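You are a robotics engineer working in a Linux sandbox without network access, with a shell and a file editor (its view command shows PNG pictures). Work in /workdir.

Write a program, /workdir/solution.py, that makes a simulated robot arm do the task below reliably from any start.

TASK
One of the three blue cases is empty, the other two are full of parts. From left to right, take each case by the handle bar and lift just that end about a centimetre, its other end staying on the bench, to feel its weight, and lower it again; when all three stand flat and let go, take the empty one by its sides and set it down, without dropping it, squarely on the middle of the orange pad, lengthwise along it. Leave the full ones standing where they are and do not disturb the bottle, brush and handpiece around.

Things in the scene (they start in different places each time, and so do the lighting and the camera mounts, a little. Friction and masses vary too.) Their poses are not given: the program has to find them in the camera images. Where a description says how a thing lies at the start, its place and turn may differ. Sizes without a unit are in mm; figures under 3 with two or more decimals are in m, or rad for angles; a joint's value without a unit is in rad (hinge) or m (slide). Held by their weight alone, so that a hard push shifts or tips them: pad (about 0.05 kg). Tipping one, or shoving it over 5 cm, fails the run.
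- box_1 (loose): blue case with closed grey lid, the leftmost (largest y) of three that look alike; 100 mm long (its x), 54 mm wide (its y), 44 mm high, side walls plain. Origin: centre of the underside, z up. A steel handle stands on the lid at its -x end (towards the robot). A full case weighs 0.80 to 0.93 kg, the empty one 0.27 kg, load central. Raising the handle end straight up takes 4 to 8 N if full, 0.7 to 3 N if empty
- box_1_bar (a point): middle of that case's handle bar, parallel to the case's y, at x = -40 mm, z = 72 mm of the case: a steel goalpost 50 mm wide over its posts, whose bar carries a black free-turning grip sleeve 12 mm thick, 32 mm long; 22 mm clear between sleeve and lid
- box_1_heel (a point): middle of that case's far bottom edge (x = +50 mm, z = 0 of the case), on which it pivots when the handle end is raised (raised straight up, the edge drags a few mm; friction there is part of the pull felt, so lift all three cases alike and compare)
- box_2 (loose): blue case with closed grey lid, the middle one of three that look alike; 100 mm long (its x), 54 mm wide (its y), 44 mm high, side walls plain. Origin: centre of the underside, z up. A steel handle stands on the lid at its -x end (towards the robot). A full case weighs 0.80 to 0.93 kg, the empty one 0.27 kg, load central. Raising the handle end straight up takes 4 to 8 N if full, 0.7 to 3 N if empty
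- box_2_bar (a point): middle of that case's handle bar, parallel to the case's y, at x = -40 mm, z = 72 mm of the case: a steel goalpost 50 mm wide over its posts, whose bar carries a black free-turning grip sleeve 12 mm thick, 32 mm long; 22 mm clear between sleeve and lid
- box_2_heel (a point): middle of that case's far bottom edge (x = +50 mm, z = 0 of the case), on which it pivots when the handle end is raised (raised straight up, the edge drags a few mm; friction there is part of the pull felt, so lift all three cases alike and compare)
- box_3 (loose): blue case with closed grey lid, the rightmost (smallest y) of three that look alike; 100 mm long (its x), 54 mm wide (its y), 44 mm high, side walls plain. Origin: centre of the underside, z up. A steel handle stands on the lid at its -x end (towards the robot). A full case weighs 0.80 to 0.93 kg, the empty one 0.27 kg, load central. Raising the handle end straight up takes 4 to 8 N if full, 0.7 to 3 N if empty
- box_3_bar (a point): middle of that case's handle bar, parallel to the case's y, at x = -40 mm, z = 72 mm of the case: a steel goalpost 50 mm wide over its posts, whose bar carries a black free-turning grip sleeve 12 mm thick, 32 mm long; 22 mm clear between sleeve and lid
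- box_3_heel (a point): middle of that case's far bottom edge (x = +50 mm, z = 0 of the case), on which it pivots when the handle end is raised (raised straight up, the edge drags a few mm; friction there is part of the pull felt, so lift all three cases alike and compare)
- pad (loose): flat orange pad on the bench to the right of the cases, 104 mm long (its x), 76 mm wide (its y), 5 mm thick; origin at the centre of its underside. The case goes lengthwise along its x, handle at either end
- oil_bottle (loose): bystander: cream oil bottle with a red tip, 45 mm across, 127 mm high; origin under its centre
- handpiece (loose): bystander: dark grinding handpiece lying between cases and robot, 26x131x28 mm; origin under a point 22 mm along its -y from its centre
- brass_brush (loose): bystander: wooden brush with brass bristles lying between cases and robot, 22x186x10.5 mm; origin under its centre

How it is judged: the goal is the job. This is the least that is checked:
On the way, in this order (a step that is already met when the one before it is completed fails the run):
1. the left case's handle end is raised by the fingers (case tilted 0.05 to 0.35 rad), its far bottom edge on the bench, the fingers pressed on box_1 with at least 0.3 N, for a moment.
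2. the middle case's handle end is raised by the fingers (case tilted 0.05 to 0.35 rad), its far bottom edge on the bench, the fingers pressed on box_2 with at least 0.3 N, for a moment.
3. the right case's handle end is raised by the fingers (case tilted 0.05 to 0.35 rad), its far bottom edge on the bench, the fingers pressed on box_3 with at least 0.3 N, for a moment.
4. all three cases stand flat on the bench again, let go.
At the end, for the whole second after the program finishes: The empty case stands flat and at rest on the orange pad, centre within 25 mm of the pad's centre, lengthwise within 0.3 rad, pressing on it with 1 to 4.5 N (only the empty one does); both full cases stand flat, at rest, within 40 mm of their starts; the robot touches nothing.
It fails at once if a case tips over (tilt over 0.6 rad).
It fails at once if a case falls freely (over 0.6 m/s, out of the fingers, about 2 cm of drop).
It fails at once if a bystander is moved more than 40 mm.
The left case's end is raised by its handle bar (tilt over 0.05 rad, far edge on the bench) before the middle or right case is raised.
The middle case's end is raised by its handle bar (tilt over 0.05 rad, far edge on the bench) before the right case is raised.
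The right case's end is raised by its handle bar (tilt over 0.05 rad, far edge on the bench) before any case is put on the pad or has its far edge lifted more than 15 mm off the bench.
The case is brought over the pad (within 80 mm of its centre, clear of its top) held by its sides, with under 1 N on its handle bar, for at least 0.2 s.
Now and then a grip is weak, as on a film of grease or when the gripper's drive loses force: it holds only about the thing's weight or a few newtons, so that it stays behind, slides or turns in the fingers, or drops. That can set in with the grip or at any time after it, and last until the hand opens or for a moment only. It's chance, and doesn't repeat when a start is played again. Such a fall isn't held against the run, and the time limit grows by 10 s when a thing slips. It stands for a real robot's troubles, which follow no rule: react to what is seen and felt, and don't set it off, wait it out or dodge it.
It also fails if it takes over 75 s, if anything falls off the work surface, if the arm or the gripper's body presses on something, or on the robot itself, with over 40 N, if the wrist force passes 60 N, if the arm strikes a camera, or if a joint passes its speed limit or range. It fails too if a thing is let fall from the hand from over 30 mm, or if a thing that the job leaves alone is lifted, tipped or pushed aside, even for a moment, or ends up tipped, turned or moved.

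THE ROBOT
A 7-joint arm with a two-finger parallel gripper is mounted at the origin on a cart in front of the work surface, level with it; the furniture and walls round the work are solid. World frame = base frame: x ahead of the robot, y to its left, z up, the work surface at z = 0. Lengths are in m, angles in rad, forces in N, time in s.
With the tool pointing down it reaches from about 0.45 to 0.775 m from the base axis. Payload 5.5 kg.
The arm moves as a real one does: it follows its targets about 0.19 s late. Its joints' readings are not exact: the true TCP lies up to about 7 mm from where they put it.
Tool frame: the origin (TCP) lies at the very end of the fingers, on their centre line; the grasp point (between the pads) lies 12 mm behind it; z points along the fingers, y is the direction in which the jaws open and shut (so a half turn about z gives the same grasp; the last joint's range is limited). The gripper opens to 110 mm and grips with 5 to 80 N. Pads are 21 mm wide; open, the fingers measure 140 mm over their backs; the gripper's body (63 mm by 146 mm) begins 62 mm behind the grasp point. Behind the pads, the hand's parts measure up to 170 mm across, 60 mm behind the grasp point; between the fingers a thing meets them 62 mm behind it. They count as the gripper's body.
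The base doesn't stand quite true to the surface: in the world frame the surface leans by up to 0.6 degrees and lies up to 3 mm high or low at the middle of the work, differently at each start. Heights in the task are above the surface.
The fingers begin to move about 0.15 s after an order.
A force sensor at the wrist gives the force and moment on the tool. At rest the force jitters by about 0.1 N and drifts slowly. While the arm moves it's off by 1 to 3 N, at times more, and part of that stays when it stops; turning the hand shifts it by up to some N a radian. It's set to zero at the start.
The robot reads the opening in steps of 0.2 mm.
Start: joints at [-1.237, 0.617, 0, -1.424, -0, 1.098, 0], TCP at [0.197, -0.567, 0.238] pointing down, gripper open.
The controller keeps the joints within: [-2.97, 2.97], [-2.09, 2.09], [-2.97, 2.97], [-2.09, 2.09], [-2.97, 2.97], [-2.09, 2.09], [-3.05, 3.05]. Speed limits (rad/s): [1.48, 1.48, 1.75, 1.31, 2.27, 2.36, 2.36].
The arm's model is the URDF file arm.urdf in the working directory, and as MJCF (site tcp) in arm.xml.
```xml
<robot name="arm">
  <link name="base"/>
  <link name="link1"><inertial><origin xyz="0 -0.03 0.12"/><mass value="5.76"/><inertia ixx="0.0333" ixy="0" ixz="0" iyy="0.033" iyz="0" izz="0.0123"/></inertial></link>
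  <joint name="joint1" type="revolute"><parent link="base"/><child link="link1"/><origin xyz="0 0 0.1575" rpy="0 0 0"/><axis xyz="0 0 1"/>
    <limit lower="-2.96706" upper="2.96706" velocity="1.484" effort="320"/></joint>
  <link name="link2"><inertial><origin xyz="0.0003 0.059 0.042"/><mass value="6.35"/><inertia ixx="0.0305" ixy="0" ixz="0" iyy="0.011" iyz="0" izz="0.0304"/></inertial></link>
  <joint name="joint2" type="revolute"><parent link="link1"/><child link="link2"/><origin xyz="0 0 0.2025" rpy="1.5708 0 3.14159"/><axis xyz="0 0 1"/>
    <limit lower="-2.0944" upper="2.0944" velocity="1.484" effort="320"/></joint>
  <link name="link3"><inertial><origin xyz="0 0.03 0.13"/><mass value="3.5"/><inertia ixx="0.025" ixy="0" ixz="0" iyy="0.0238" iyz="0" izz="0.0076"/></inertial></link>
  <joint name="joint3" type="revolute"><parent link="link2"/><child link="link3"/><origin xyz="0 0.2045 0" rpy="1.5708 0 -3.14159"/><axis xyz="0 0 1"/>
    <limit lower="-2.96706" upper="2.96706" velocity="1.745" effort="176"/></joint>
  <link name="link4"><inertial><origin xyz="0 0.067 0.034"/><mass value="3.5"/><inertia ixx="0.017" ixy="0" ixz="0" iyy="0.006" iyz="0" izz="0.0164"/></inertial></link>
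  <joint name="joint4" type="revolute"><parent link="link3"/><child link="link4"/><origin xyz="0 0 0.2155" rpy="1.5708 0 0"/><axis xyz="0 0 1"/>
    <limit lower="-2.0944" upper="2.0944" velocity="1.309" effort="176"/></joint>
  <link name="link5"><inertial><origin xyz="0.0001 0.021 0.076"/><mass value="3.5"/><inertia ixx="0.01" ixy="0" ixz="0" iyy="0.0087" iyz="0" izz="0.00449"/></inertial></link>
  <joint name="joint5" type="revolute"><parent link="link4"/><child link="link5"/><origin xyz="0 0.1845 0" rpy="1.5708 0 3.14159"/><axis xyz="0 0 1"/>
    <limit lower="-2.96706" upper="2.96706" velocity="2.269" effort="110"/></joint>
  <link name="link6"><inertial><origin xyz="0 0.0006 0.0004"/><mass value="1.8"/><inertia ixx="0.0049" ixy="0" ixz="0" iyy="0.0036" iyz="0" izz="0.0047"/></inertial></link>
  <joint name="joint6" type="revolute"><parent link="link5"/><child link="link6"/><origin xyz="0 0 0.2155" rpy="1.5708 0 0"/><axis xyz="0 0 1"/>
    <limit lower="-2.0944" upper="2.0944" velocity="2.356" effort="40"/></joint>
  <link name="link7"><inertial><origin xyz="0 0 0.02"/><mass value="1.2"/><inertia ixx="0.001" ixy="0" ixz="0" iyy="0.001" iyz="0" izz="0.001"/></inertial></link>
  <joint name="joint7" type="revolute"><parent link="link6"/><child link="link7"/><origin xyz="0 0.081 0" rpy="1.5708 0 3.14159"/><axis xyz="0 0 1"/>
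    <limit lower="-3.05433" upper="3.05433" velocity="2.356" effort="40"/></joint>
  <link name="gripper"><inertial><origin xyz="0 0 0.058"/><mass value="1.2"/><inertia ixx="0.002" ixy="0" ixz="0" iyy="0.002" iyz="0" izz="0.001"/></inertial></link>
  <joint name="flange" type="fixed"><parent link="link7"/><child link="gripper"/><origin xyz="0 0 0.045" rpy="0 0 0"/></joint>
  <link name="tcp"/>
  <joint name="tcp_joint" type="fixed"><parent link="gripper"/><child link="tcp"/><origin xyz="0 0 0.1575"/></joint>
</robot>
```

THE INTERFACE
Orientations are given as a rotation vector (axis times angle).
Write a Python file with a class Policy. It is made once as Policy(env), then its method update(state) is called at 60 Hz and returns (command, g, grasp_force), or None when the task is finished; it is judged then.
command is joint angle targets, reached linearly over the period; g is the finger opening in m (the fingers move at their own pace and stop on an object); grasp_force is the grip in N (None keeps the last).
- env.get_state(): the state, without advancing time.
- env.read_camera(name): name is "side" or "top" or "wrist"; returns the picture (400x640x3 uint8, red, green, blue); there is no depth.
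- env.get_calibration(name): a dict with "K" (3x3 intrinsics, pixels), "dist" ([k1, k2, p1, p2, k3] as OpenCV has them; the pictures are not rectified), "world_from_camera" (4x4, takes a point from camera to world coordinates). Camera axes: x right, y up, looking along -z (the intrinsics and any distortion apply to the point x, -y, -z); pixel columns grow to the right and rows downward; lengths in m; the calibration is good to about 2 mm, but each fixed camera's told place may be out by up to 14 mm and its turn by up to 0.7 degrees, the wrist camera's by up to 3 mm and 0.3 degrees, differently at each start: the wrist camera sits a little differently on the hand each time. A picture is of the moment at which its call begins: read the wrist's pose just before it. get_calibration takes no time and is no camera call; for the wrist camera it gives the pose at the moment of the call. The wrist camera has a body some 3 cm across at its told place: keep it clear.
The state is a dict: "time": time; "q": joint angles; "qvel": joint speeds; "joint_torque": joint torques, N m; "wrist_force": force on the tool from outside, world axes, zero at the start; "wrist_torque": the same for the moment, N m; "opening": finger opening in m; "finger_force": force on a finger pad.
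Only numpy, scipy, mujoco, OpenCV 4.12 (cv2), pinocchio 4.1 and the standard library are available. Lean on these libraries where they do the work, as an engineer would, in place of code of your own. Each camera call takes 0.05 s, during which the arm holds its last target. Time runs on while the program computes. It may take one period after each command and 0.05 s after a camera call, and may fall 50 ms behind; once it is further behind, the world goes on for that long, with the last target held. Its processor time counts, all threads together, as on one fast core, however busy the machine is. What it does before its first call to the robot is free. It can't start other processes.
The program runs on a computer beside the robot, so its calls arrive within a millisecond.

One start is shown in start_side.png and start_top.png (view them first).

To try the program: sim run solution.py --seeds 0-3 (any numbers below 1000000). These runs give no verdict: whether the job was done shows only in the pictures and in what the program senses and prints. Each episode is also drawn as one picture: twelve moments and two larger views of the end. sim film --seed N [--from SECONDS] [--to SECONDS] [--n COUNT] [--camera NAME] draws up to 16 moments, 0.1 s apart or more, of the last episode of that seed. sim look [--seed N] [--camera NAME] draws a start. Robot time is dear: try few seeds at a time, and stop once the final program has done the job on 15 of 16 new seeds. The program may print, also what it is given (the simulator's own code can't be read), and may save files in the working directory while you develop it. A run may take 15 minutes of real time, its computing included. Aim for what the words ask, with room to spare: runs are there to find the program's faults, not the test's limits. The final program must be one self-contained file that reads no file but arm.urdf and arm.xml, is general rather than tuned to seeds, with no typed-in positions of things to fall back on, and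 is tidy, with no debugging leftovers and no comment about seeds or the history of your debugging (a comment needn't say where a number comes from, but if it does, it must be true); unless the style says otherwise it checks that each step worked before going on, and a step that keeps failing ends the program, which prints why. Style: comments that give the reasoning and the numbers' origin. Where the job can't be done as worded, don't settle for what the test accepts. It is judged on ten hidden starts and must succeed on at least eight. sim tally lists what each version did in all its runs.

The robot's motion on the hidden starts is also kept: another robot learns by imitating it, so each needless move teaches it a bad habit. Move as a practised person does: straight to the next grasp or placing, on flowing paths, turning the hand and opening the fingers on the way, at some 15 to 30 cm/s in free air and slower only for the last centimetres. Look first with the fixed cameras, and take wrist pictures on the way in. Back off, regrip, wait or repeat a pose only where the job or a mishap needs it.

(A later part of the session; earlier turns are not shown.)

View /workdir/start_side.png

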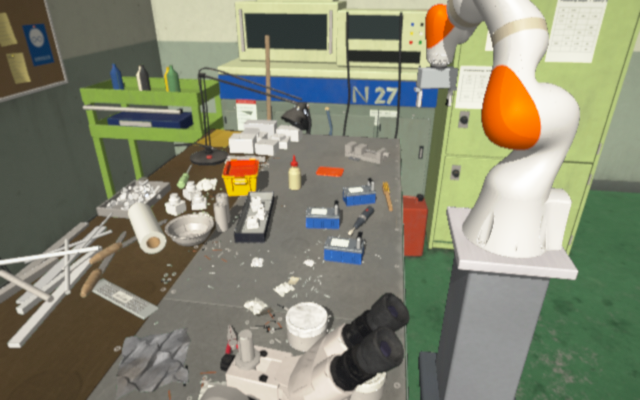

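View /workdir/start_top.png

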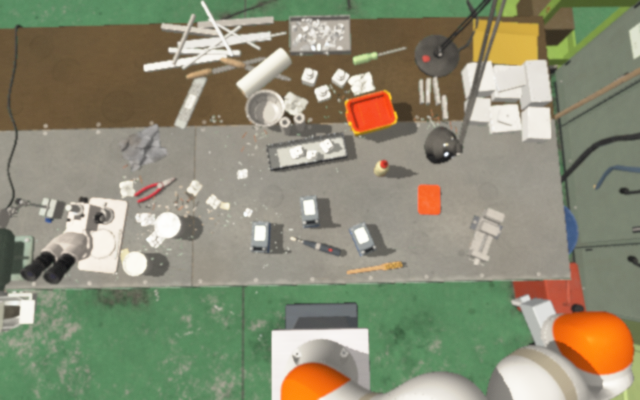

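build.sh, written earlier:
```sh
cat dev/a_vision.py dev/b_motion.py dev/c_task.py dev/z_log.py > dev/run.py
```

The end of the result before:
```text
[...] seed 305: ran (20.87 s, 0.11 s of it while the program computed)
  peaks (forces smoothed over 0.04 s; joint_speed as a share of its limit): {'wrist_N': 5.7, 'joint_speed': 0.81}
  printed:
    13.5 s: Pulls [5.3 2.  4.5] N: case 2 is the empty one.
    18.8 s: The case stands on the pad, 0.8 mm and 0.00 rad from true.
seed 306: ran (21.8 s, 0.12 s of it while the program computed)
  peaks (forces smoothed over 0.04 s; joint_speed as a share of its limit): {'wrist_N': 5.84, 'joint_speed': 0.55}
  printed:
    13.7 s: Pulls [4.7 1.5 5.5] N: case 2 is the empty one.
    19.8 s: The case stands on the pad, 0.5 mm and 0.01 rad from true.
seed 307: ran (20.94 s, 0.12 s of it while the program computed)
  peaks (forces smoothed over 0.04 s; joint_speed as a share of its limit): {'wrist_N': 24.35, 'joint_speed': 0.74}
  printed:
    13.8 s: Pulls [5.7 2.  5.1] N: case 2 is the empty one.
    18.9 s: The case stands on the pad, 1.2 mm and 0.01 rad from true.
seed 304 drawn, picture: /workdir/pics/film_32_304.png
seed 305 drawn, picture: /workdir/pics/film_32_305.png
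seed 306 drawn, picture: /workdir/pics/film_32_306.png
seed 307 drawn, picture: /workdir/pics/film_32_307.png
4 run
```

```bash
cd /workdir && cat > dev/t17.py <<'EOF'
from plain import *
import pickle
np.set_printoptions(precision=3,suppress=True,linewidth=220)
LK=pickle.load(open('dev/looks.pkl','rb'))
for s in range(100,160):
    top=Shot(*LK['top',s]);side=Shot(*LK['side',s]);P=Policy.__new__(Policy)
    P.cases,P.pad=find_cases(top,side),find_pad(top);P.bottle,P.lamp=find_bottle(top,side),find_lamp(top,side,P.pad)
    out=[]
    def hop(a,b):
        p=Path(a);rise=p.level_to(HOVER);cross=p.cross_to(nearest_turn(b,p.goal),HOVER,rise.start+.15);p.level_to(b[2],cross.end-.2,speed=.22)
        return p.at(np.arange(0,p.end,.03))
    for name,obst in (('bottle',(P.bottle,None)),('lamp',(None,P.lamp))):
        if obst[0] is None and obst[1] is None: continue
        room=Clearance([],*obst,BAR_OPENING)
        for i in (0,1):
            g=min(room.at(x) for x in hop(bar_place(P.cases[i]),bar_place(P.cases[i+1])))
            if g<.012: out.append((name,'hop',i,round(g,4)))
        room=Clearance([],*obst,SIDE_OPENING)
        for i in range(3):
            g=min(room.at(x) for x in hop(bar_place(P.cases[2]),P.choose_side_grip(i).place(P.cases[i])))
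            if g<.012: out.append((name,'side',i,round(g,4)))
    if out or P.bottle is None: print(s,out,None if P.bottle is None else P.bottle[:2]-P.cases[2][:2], P.cases[2][3])
EOF
python3 dev/t17.py
```

View /workdir/pics/film_32_307.png

```text
103 [('bottle', 'side', 2, 0.0118)] [ 0.108 -0.066] 0.40000000000000013
111 [('bottle', 'side', 2, -0.0086)] [ 0.036 -0.097] 0.0
129 [('bottle', 'side', 2, 0.0081)] [ 0.024 -0.113] 0.20000000000000018
152 [('bottle', 'side', 2, 0.0115)] [ 0.073 -0.073] 0.10000000000000009
```

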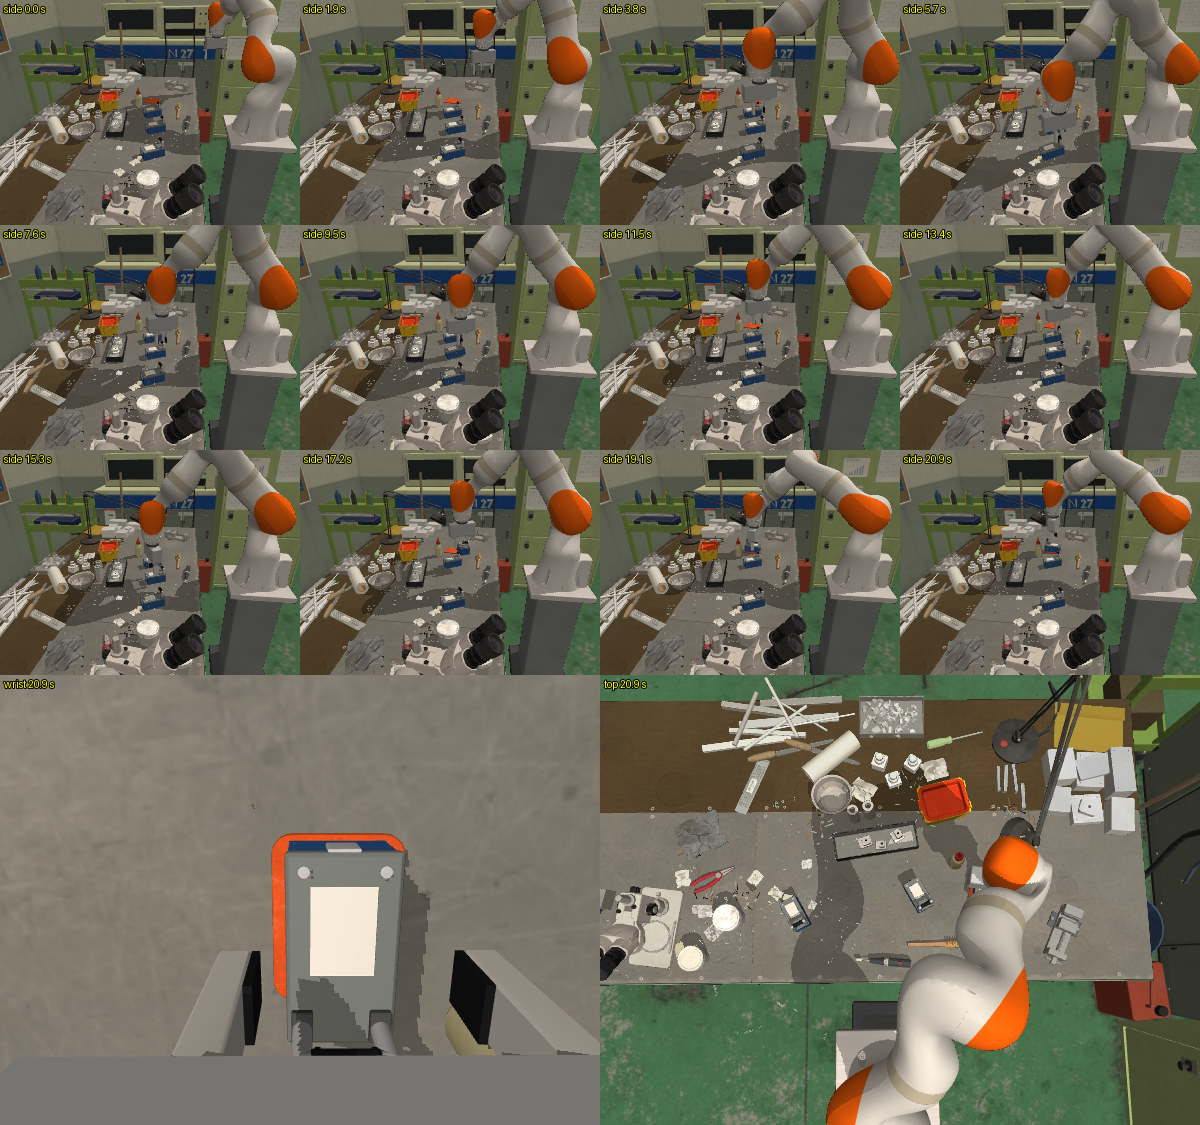

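```bash
cd /workdir && echo 'cat solution.py dev/z_log.py > dev/run.py' > dev/build.sh && sh dev/build.sh && sim run dev/run.py --seeds 307 && cat dev/show.py && ls -t dev/logs | head -2 && tail -15 dev/logs/21_*.txt
```

```text
seed 307: ran (21.42 s, 0.07 s of it while the program computed)
  peaks (forces smoothed over 0.04 s; joint_speed as a share of its limit): {'wrist_N': 7.14, 'joint_speed': 0.74}
  printed:
    13.7 s: Pulls [5.6 1.8 5.3] N: case 2 is the empty one.
    15.11 ROUTE (True, 0.105, -0.05, 0.35, 0.9) (0, 0.012, 0.072) lamp [ 0.7061 -0.3745  0.2225] bottle [ 0.6805 -0.2228  0.0025]
    19.14 TOUCH mm 0.4326
    19.4 s: The case stands on the pad, 0.5 mm and 0.01 rad from true.
    log /workdir/dev/logs/21_4395.pkl
seed 307 drawn, picture: /workdir/pics/film_33_307.png
1 run
import sys,glob; sys.path.insert(0,'dev')
from probe2 import *; from plot import plot
l,p=pickle.load(open(glob.glob(f'dev/logs/{sys.argv[1]}*.pkl')[0],'rb'));l=l[:-1]
if len(sys.argv)>2: l=[x for x in l if float(sys.argv[2])<=x[0]['time']<=float(sys.argv[3])]; p=[x for x in p if float(sys.argv[2])<=x[1]['time']<=float(sys.argv[3])]
t=np.array([x[0]['time'] for x in l]);G=lambda k:np.array([x[0][k] for x in l])
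P=np.array([fk(q)[0] for q in G('q')]);X=np.array([fk(x[1][0])[0] for x in l])
V=np.linalg.norm(np.gradient(P,t,axis=0),axis=1)
plot([('F',t,G('wrist_force')),('M',t,G('wrist_torque')),('speed',t,np.c_[V,abs(G('qvel')[:,6])/10]),('z',t,np.c_[P[:,2],X[:,2]].clip(0,.16)),('open',t,np.c_[G('opening'),[x[1][1] for x in l],G('finger_force')/300])],'dev/p.png')
print('gaps',[(round(t[i],2),round(t[i+1]-t[i],3)) for i in range(len(t)-1) if t[i+1]-t[i]>.02])
c=[]
for n,st,cal,im in p:
    if n=='wrist':
        im=cv2.LUT(im[...,::-1].copy(),np.uint8(255*(np.arange(256)/255)**.75));cv2.putText(im,f"{st['time']:.2f}",(5,25),0,.9,(0,255,255),2);c.append(cv2.resize(im,(480,300),interpolation=cv2.INTER_AREA))
c+=[c[0]*0]*(-len(c)%4)
cv2.imwrite('dev/m.png',np.vstack([np.hstack(c[i:i+4]) for i in range(0,len(c),4)]))
21_4395.txt
21_4395.pkl
10.22 case [ 0.5319  0.0772  0.0042  0.4652 -0.0018 -0.0046] 0.98 d [ 0.08  0.13  0.5   0.    0.   -0.  ]
11.16 case [ 0.5745 -0.0993  0.0025  0.5153 -0.0031 -0.0003] 1.00 d [ 0.67  0.6  -1.2   0.02 -0.   -0.  ]
12.88 case [ 0.5748 -0.0993  0.0086  0.5142  0.1233 -0.0114] 1.00 d [ 0.   -0.15  0.31 -0.    0.01 -0.01]
12.88 TILT 0.1264
13.72 case [ 0.5746 -0.0993  0.0028  0.5141 -0.0024 -0.0066] 1.00 d [ 0.12  0.07  0.34 -0.    0.   -0.01]
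13.72 Pulls [5.6 1.8 5.3] N: case 2 is the empty one.
14.72 case [ 0.5318  0.077   0.0033  0.4689 -0.0025 -0.0074] 1.00 d [-0.07 -0.2  -0.92  0.   -0.   -0.  ]
15.11 ROUTE (True, 0.105, -0.05, 0.35, 0.9) (0, 0.012, 0.072) lamp [ 0.7061 -0.3745  0.2225] bottle [ 0.6805 -0.2228  0.0025]
16.09 case [-0.0117 -0.0004 -0.0166  0.0018 -0.0213 -0.003 ] 0.97 d [ 0.25 -0.16  0.33  0.   -0.02  0.  ]
17.69 case [-0.0117 -0.0003 -0.0167  0.0011 -0.016  -0.0001] 1.00 d [-0.04  0.08 -0.12 -0.    0.01  0.  ]
17.69 pad_ [ 0.6026 -0.3068  0.001  -0.145  -0.0003  0.0002] 1.00 d [-0.83  0.18  0.73  0.   -0.    0.  ]
18.18 case [-0.0118 -0.0003 -0.0168  0.0038 -0.0144 -0.0014] 1.00 d [-0.09 -0.04 -0.03  0.    0.   -0.  ]
19.14 TOUCH mm 0.4326
19.36 case [ 0.6022 -0.3071  0.0059  2.9954 -0.0131 -0.0034] 1.00 d [-0.36 -0.3  -0.04 -0.   -0.01 -0.  ]
19.36 The case stands on the pad, 0.5 mm and 0.01 rad from true.
```

```bash
cd /workdir && sim tally | tail -3; python3 dev/show.py 21_ 14 20; cat dev/logs/21_*.txt | head -5; python3 -c "
import cv2,numpy as np
a=cv2.imread('pics/film_32_307.png');b=cv2.imread('pics/film_33_307.png')
cv2.imwrite('dev/m2.png',np.vstack([a[450:],b[450:]]))"
```

View /workdir/dev/m2.png

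View /workdir/dev/p.png

```text
version 12, dev/drop_b.py: 1 runs, on seeds 106; peak wrist force 11 N, highest fall 24 mm, largest shift of a thing to be left alone 296 mm
version 13, solution.py as it stands: 8 runs, on seeds 300-307; peak wrist force 24 N, highest fall 1 mm, largest shift of a thing to be left alone 559 mm
version 14, dev/run.py: 1 runs, on seeds 307; peak wrist force 7 N, highest fall 1 mm, largest shift of a thing to be left alone 390 mm
gaps [(np.float64(14.72), np.float64(0.067)), (np.float64(16.09), np.float64(0.067)), (np.float64(17.69), np.float64(0.067)), (np.float64(18.18), np.float64(0.067)), (np.float64(19.36), np.float64(0.067))]
1.59 <lam [-0.0024 -0.0027  0.0022 -0.     -0.     -0.    ] 0.83 d [-2.35 -2.66  2.17 -0.   -0.   -0.  ]
1.59 pad_ [ 0.6059 -0.2903  0.0001 -0.1455  0.0008 -0.0002] 0.38 d [ 4.61 -0.67  0.15 -0.01  0.   -0.  ]
1.59 pad_ [ 0.6034 -0.307   0.0002 -0.1454  0.0007  0.0003] 1.00 d [ 1.19  0.21  0.24 -0.    0.    0.  ]
3.89 case [ 0.5203  0.2821  0.0053  0.515  -0.0014  0.0005] 0.42 d [-0.81 -5.59  5.06  0.02 -0.    0.  ]
3.89 case [ 0.5146  0.2924  0.0051  0.5124 -0.0019 -0.0022] 0.90 d [-1.58 -0.81  4.87  0.01 -0.   -0.  ]
```

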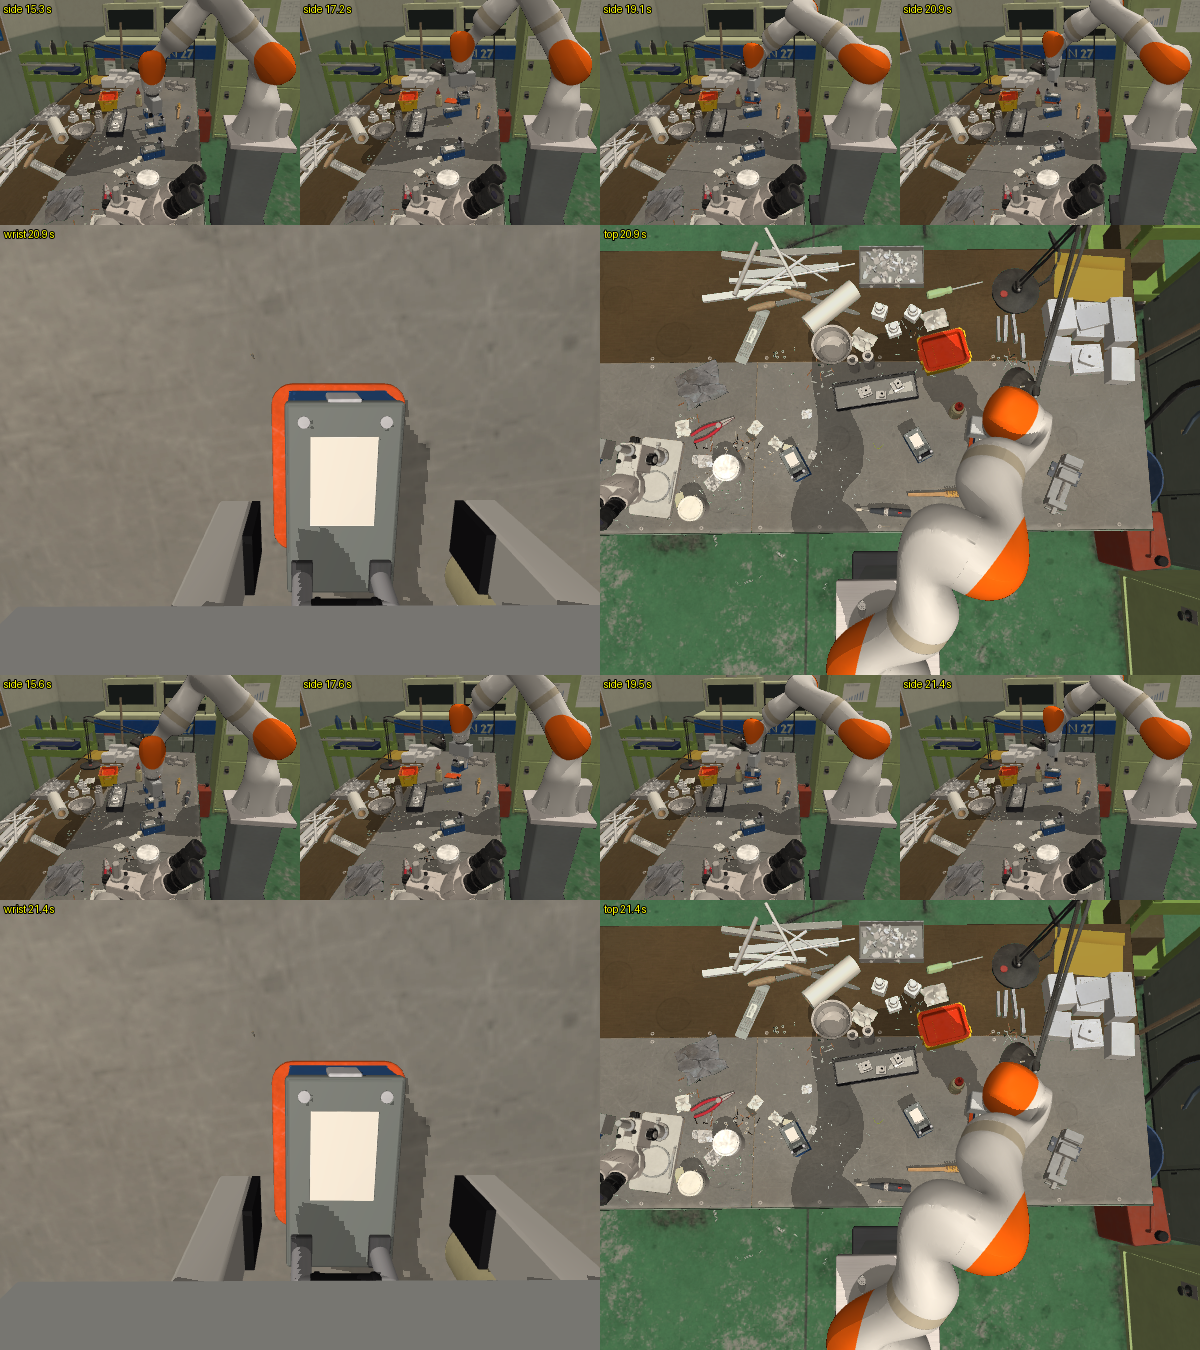

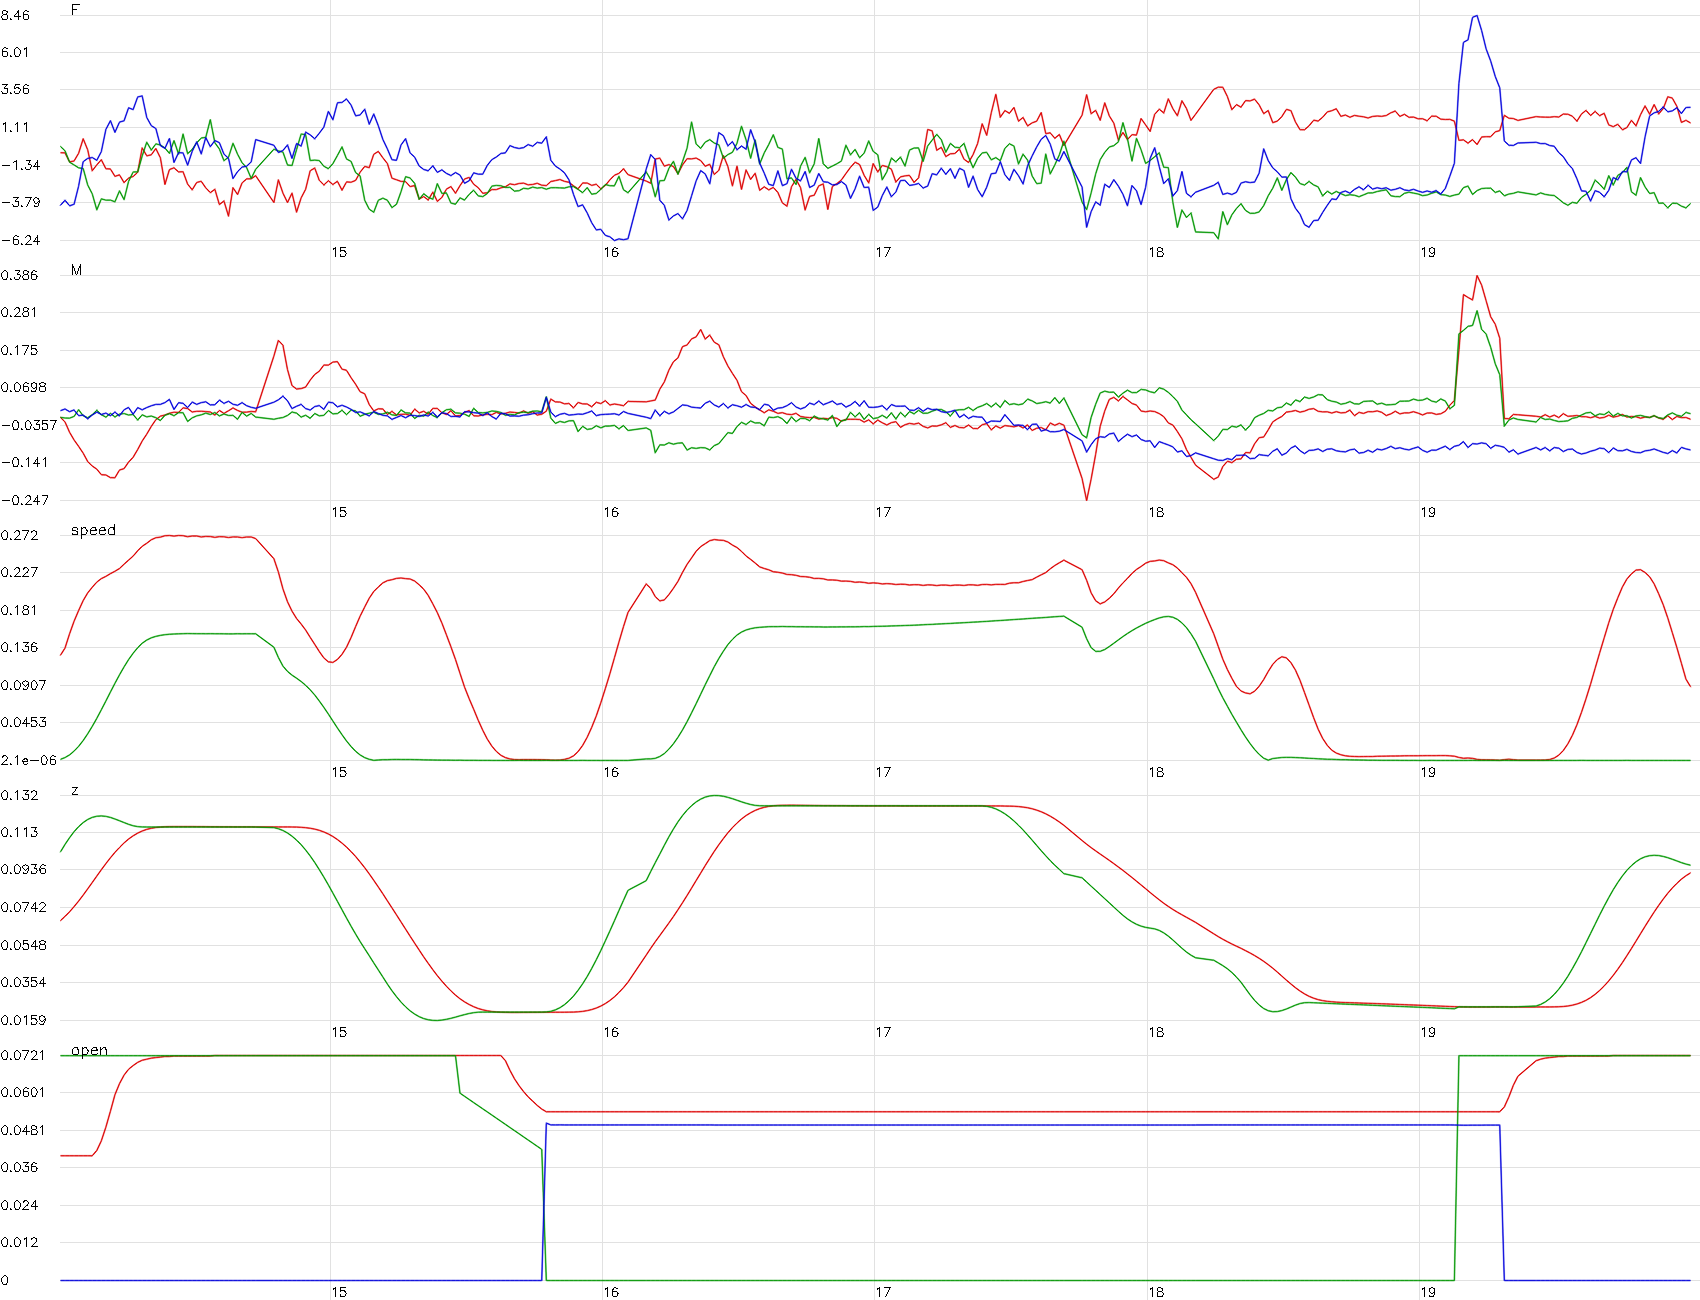

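```bash
cd /workdir && sim run solution.py --seeds 308-311
```

```text
seed 308: ran (21.1 s, 0.1 s of it while the program computed)
  peaks (forces smoothed over 0.04 s; joint_speed as a share of its limit): {'wrist_N': 9.08, 'joint_speed': 0.59}
  printed:
    12.9 s: Pulls [1.6 5.1 5.1] N: case 1 is the empty one.
    19.0 s: The case stands on the pad, 1.2 mm and 0.02 rad from true.
seed 309: ran (21.07 s, 0.1 s of it while the program computed)
  peaks (forces smoothed over 0.04 s; joint_speed as a share of its limit): {'wrist_N': 9.07, 'joint_speed': 0.49}
  printed:
    13.5 s: Pulls [5.1 2.1 5.2] N: case 2 is the empty one.
    19.0 s: The case stands on the pad, 0.9 mm and 0.01 rad from true.
seed 310: ran (20.78 s, 0.1 s of it while the program computed)
  peaks (forces smoothed over 0.04 s; joint_speed as a share of its limit): {'wrist_N': 11.26, 'joint_speed': 0.72}
  printed:
    13.8 s: Pulls [5.6 4.9 2.3] N: case 3 is the empty one.
    18.7 s: The case stands on the pad, 0.8 mm and 0.02 rad from true.
seed 311: ran (20.21 s, 0.09 s of it while the program computed)
  peaks (forces smoothed over 0.04 s; joint_speed as a share of its limit): {'wrist_N': 7.78, 'joint_speed': 0.72}
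  printed:
    14.0 s: Pulls [4.7 5.4 1.6] N: case 3 is the empty one.
    18.2 s: The case stands on the pad, 3.0 mm and 0.02 rad from true.
seed 308 drawn, picture: /workdir/pics/film_37_308.png
seed 309 drawn, picture: /workdir/pics/film_37_309.png
seed 310 drawn, picture: /workdir/pics/film_37_310.png
seed 311 drawn, picture: /workdir/pics/film_37_311.png
4 run
```

```bash
cd /workdir && sim run solution.py --seeds 312-315
```

```text
seed 312: ran (22.67 s, 0.12 s of it while the program computed)
  peaks (forces smoothed over 0.04 s; joint_speed as a share of its limit): {'wrist_N': 10.72, 'joint_speed': 0.6}
  printed:
    13.7 s: Pulls [2.2 5.  4.9] N: case 1 is the empty one.
    20.6 s: The case stands on the pad, 0.7 mm and 0.01 rad from true.
seed 313: ran (23.57 s, 0.1 s of it while the program computed)
  peaks (forces smoothed over 0.04 s; joint_speed as a share of its limit): {'wrist_N': 6.17, 'joint_speed': 0.62}
  printed:
    14.1 s: Pulls [1.9 5.9 5.1] N: case 1 is the empty one.
    21.5 s: The case stands on the pad, 1.0 mm and 0.00 rad from true.
seed 314: ran (22.02 s, 0.11 s of it while the program computed)
  peaks (forces smoothed over 0.04 s; joint_speed as a share of its limit): {'wrist_N': 5.77, 'joint_speed': 0.71}
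  printed:
    13.1 s: Pulls [1.2 5.3 5.4] N: case 1 is the empty one.
    20.0 s: The case stands on the pad, 1.0 mm and 0.01 rad from true.
seed 315: ran (22.94 s, 0.11 s of it while the program computed)
  peaks (forces smoothed over 0.04 s; joint_speed as a share of its limit): {'wrist_N': 7.93, 'joint_speed': 0.54}
  printed:
    13.7 s: Pulls [2.1 5.3 5.2] N: case 1 is the empty one.
    20.9 s: The case stands on the pad, 3.8 mm and 0.01 rad from true.
seed 312 drawn, picture: /workdir/pics/film_41_312.png
seed 313 drawn, picture: /workdir/pics/film_41_313.png
seed 314 drawn, picture: /workdir/pics/film_41_314.png
seed 315 drawn, picture: /workdir/pics/film_41_315.png
4 run
```

```bash
cd /workdir && python3 -c "
import cv2,numpy as np,glob
fs=[glob.glob(f'pics/film_{k}_{s}.png')[0] for k,r in ((28,range(300,304)),(32,range(304,308)),(37,range(308,312)),(41,range(312,316))) for s in r]
t=[]
for f in fs:
    a=cv2.imread(f)[675:,:600]; a=cv2.resize(a,(400,300),interpolation=cv2.INTER_AREA); cv2.putText(a,f[-7:-4],(330,25),0,.8,(0,255,255),2); t.append(a)
cv2.imwrite('dev/m.png',np.vstack([np.hstack(t[i:i+4]) for i in range(0,16,4)]))"
sim film --seed 315 --camera top --n 2 --from 0 --to 22.9; sim tally | tail -3
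```

View /workdir/dev/m.png

```text
picture: /workdir/pics/part_3_315.png
version 12, dev/drop_b.py: 1 runs, on seeds 106; peak wrist force 11 N, highest fall 24 mm, largest shift of a thing to be left alone 296 mm
version 13, solution.py as it stands: 16 runs, on seeds 300-315; peak wrist force 24 N, highest fall 2 mm, largest shift of a thing to be left alone 645 mm
version 14, dev/run.py: 1 runs, on seeds 307; peak wrist force 7 N, highest fall 1 mm, largest shift of a thing to be left alone 390 mm
```

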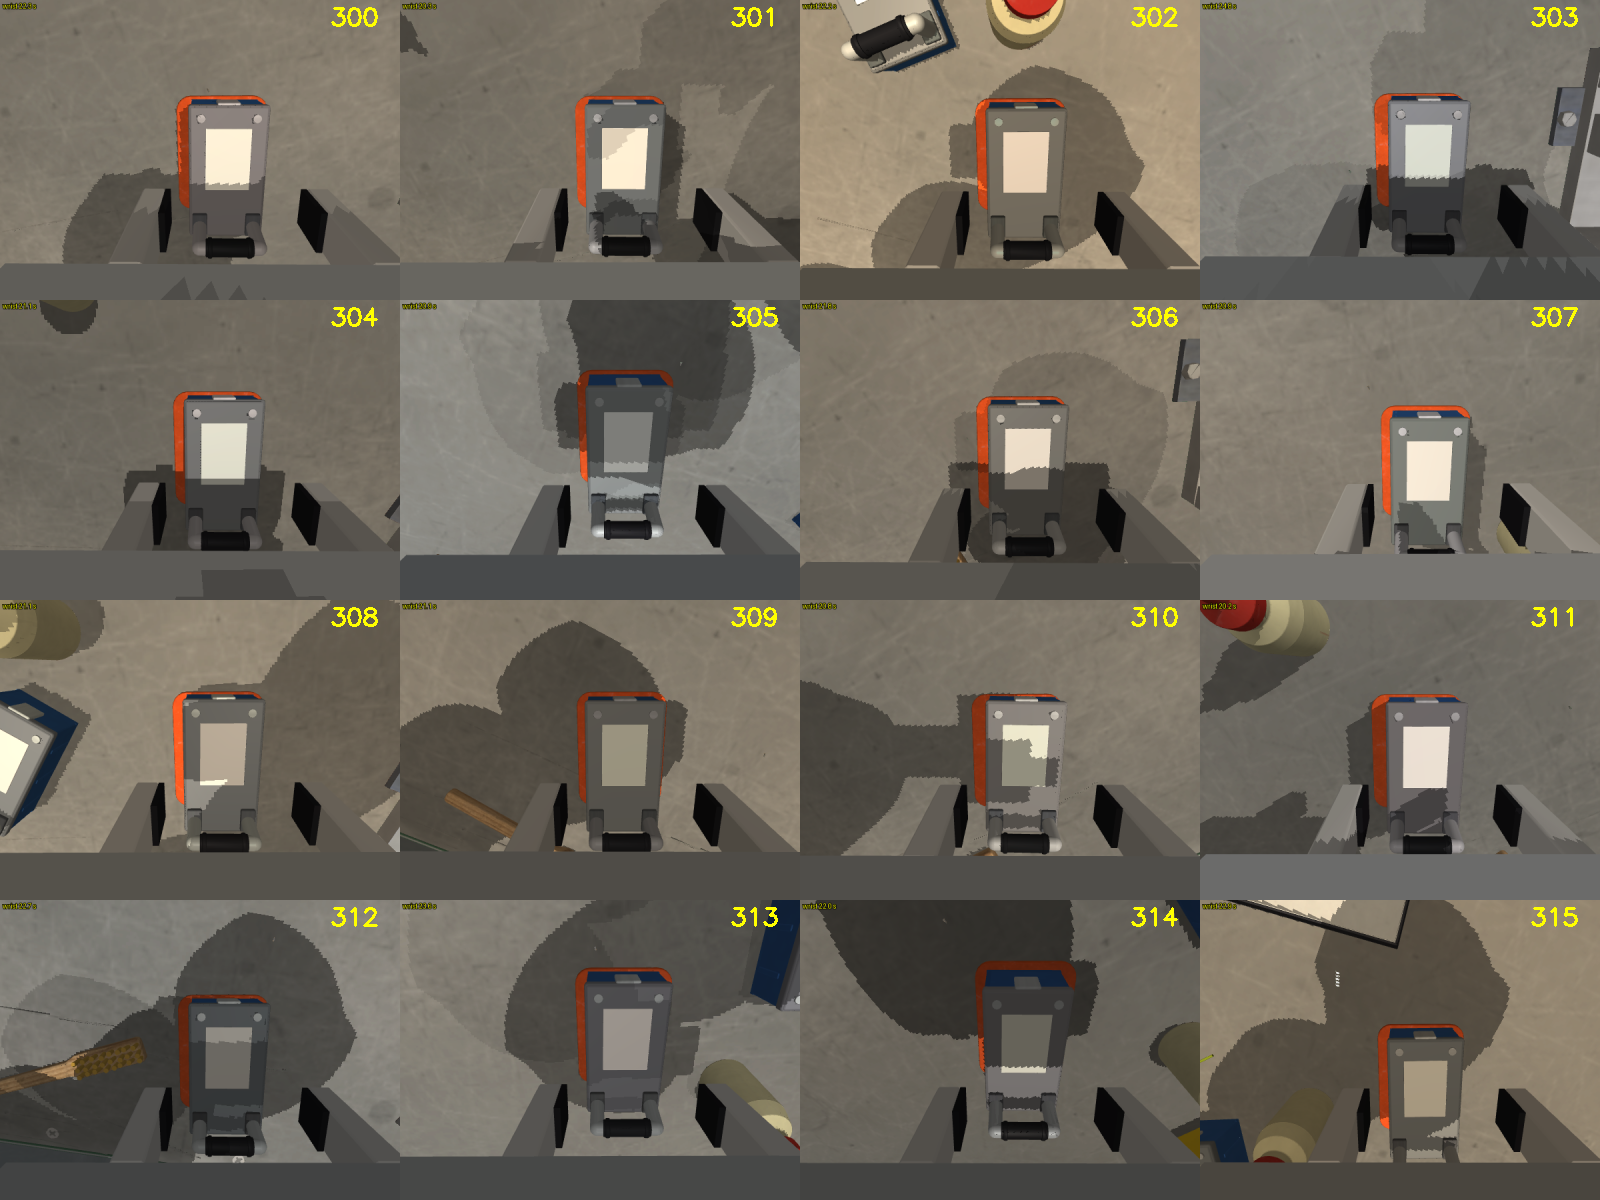

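```bash
cd /workdir && mkdir -p dev/cmp && for s in $(seq 300 315); do f=$(sim film --seed $s --camera top --n 2 --from 0 --to 75 | sed 's/picture: //'); cp $f dev/cmp/$s.png; done; python3 -c "
import cv2;print(cv2.imread('dev/cmp/315.png').shape)"
```

View /workdir/dev/cmp/315.png

```text
(450, 1200, 3)
```

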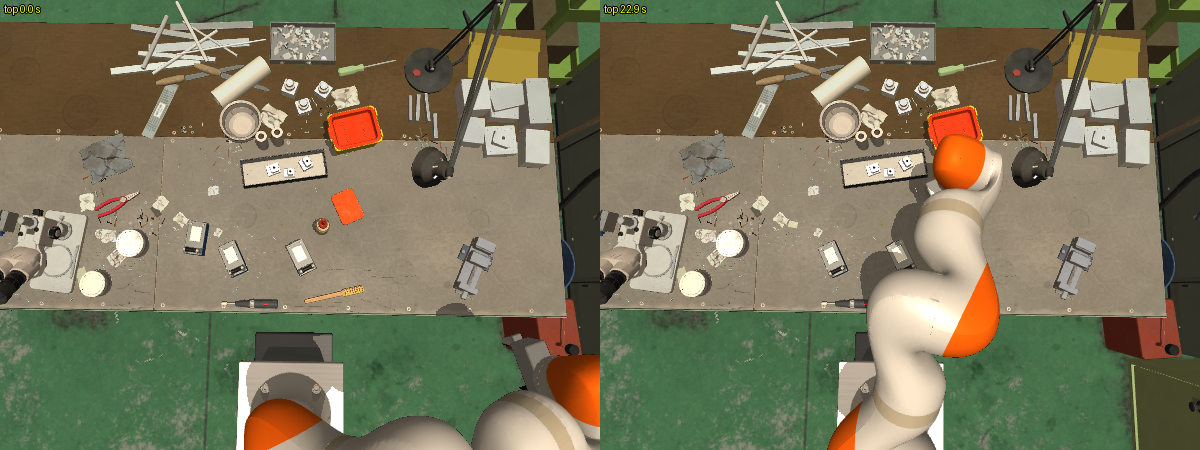

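```bash
cd /workdir && python3 -c "
import cv2,numpy as np
t=[]
for s in range(300,316):
    im=cv2.cvtColor(cv2.imread(f'dev/cmp/{s}.png'),cv2.COLOR_BGR2GRAY);a,b=im[:,:600],im[:,600:]
    o=np.dstack([b,b,a])[160:325,150:450];o=cv2.resize(o,None,fx=1.6,fy=1.6,interpolation=cv2.INTER_CUBIC);cv2.putText(o,str(s),(5,22),0,.7,(0,255,255),2);t.append(o)
cv2.imwrite('dev/m.png',np.vstack([np.hstack(t[i:i+4]) for i in range(0,16,4)]))"; grep -n -i "seed\|debug\|TODO" solution.py; grep -n "open(\|from_xml_path" solution.py; wc -l solution.py
```

View /workdir/dev/m.png

```text
424:        self.model = mujoco.MjModel.from_xml_path("arm.xml")
1189 solution.py
```

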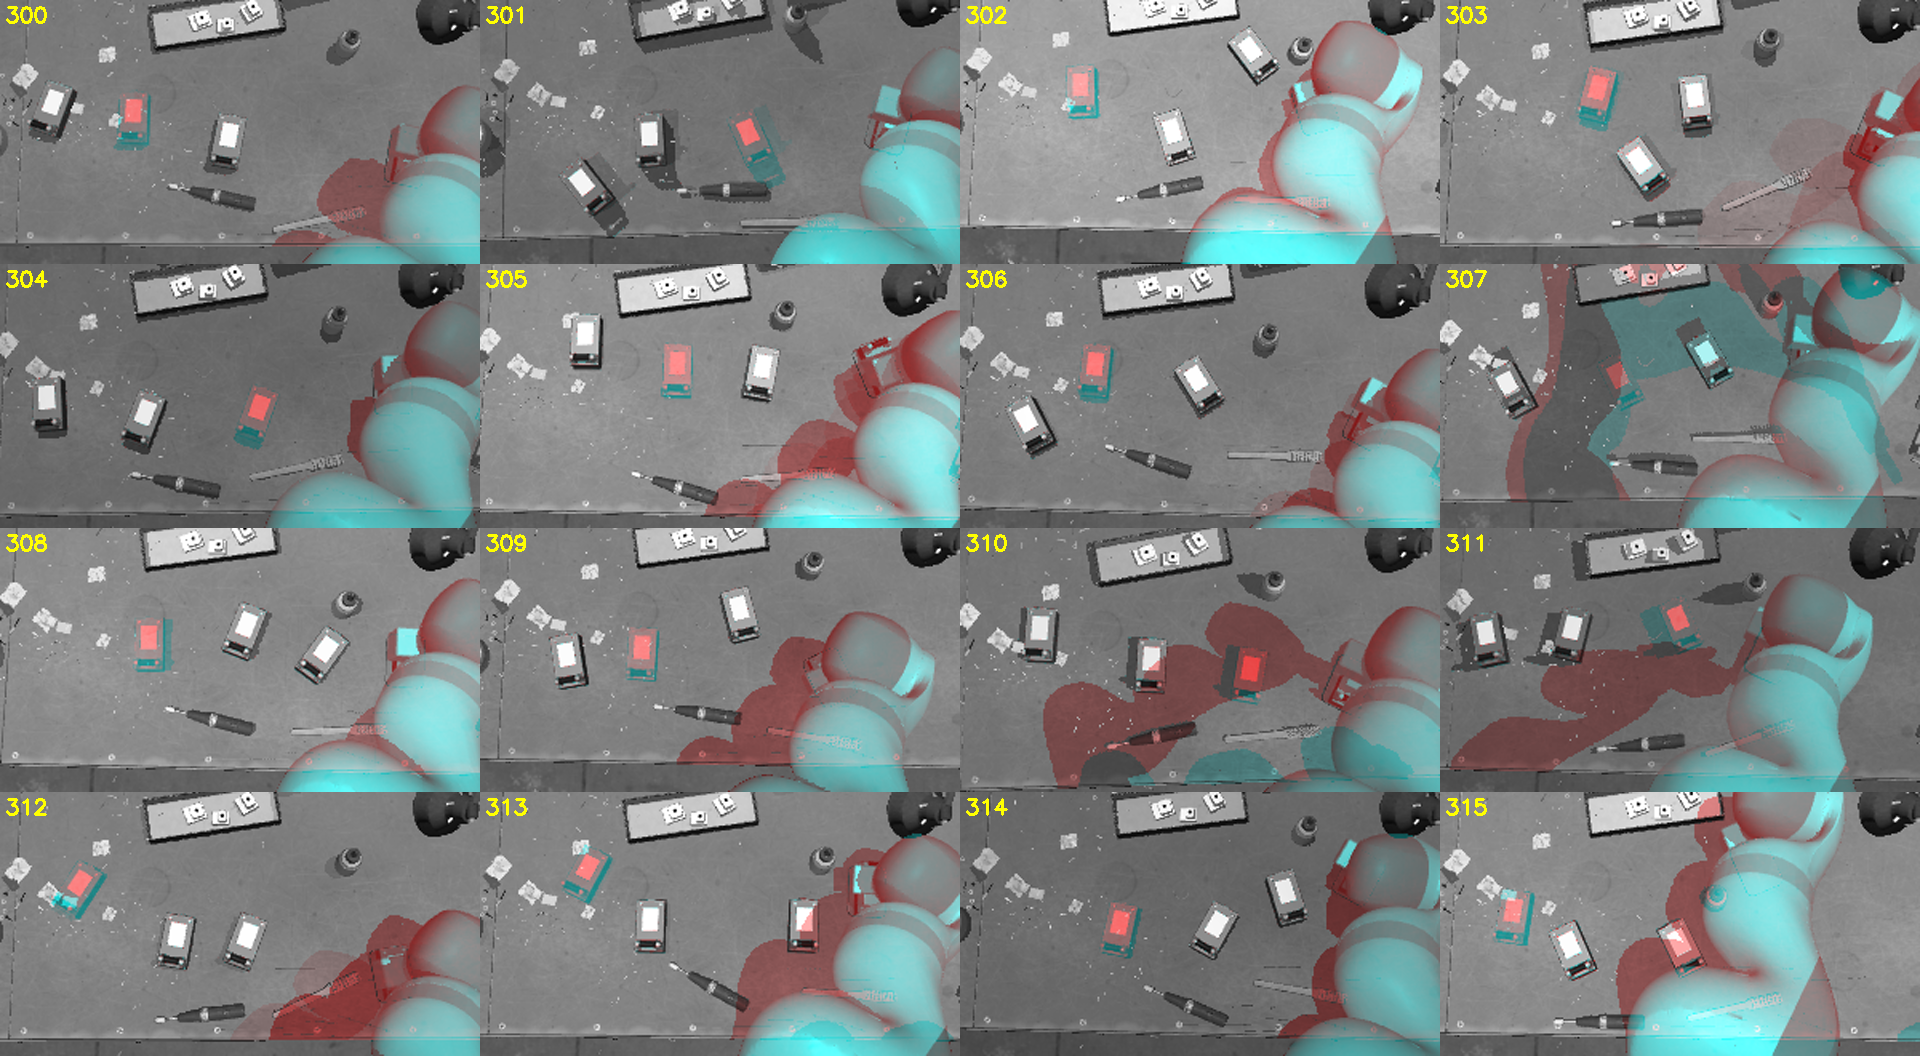

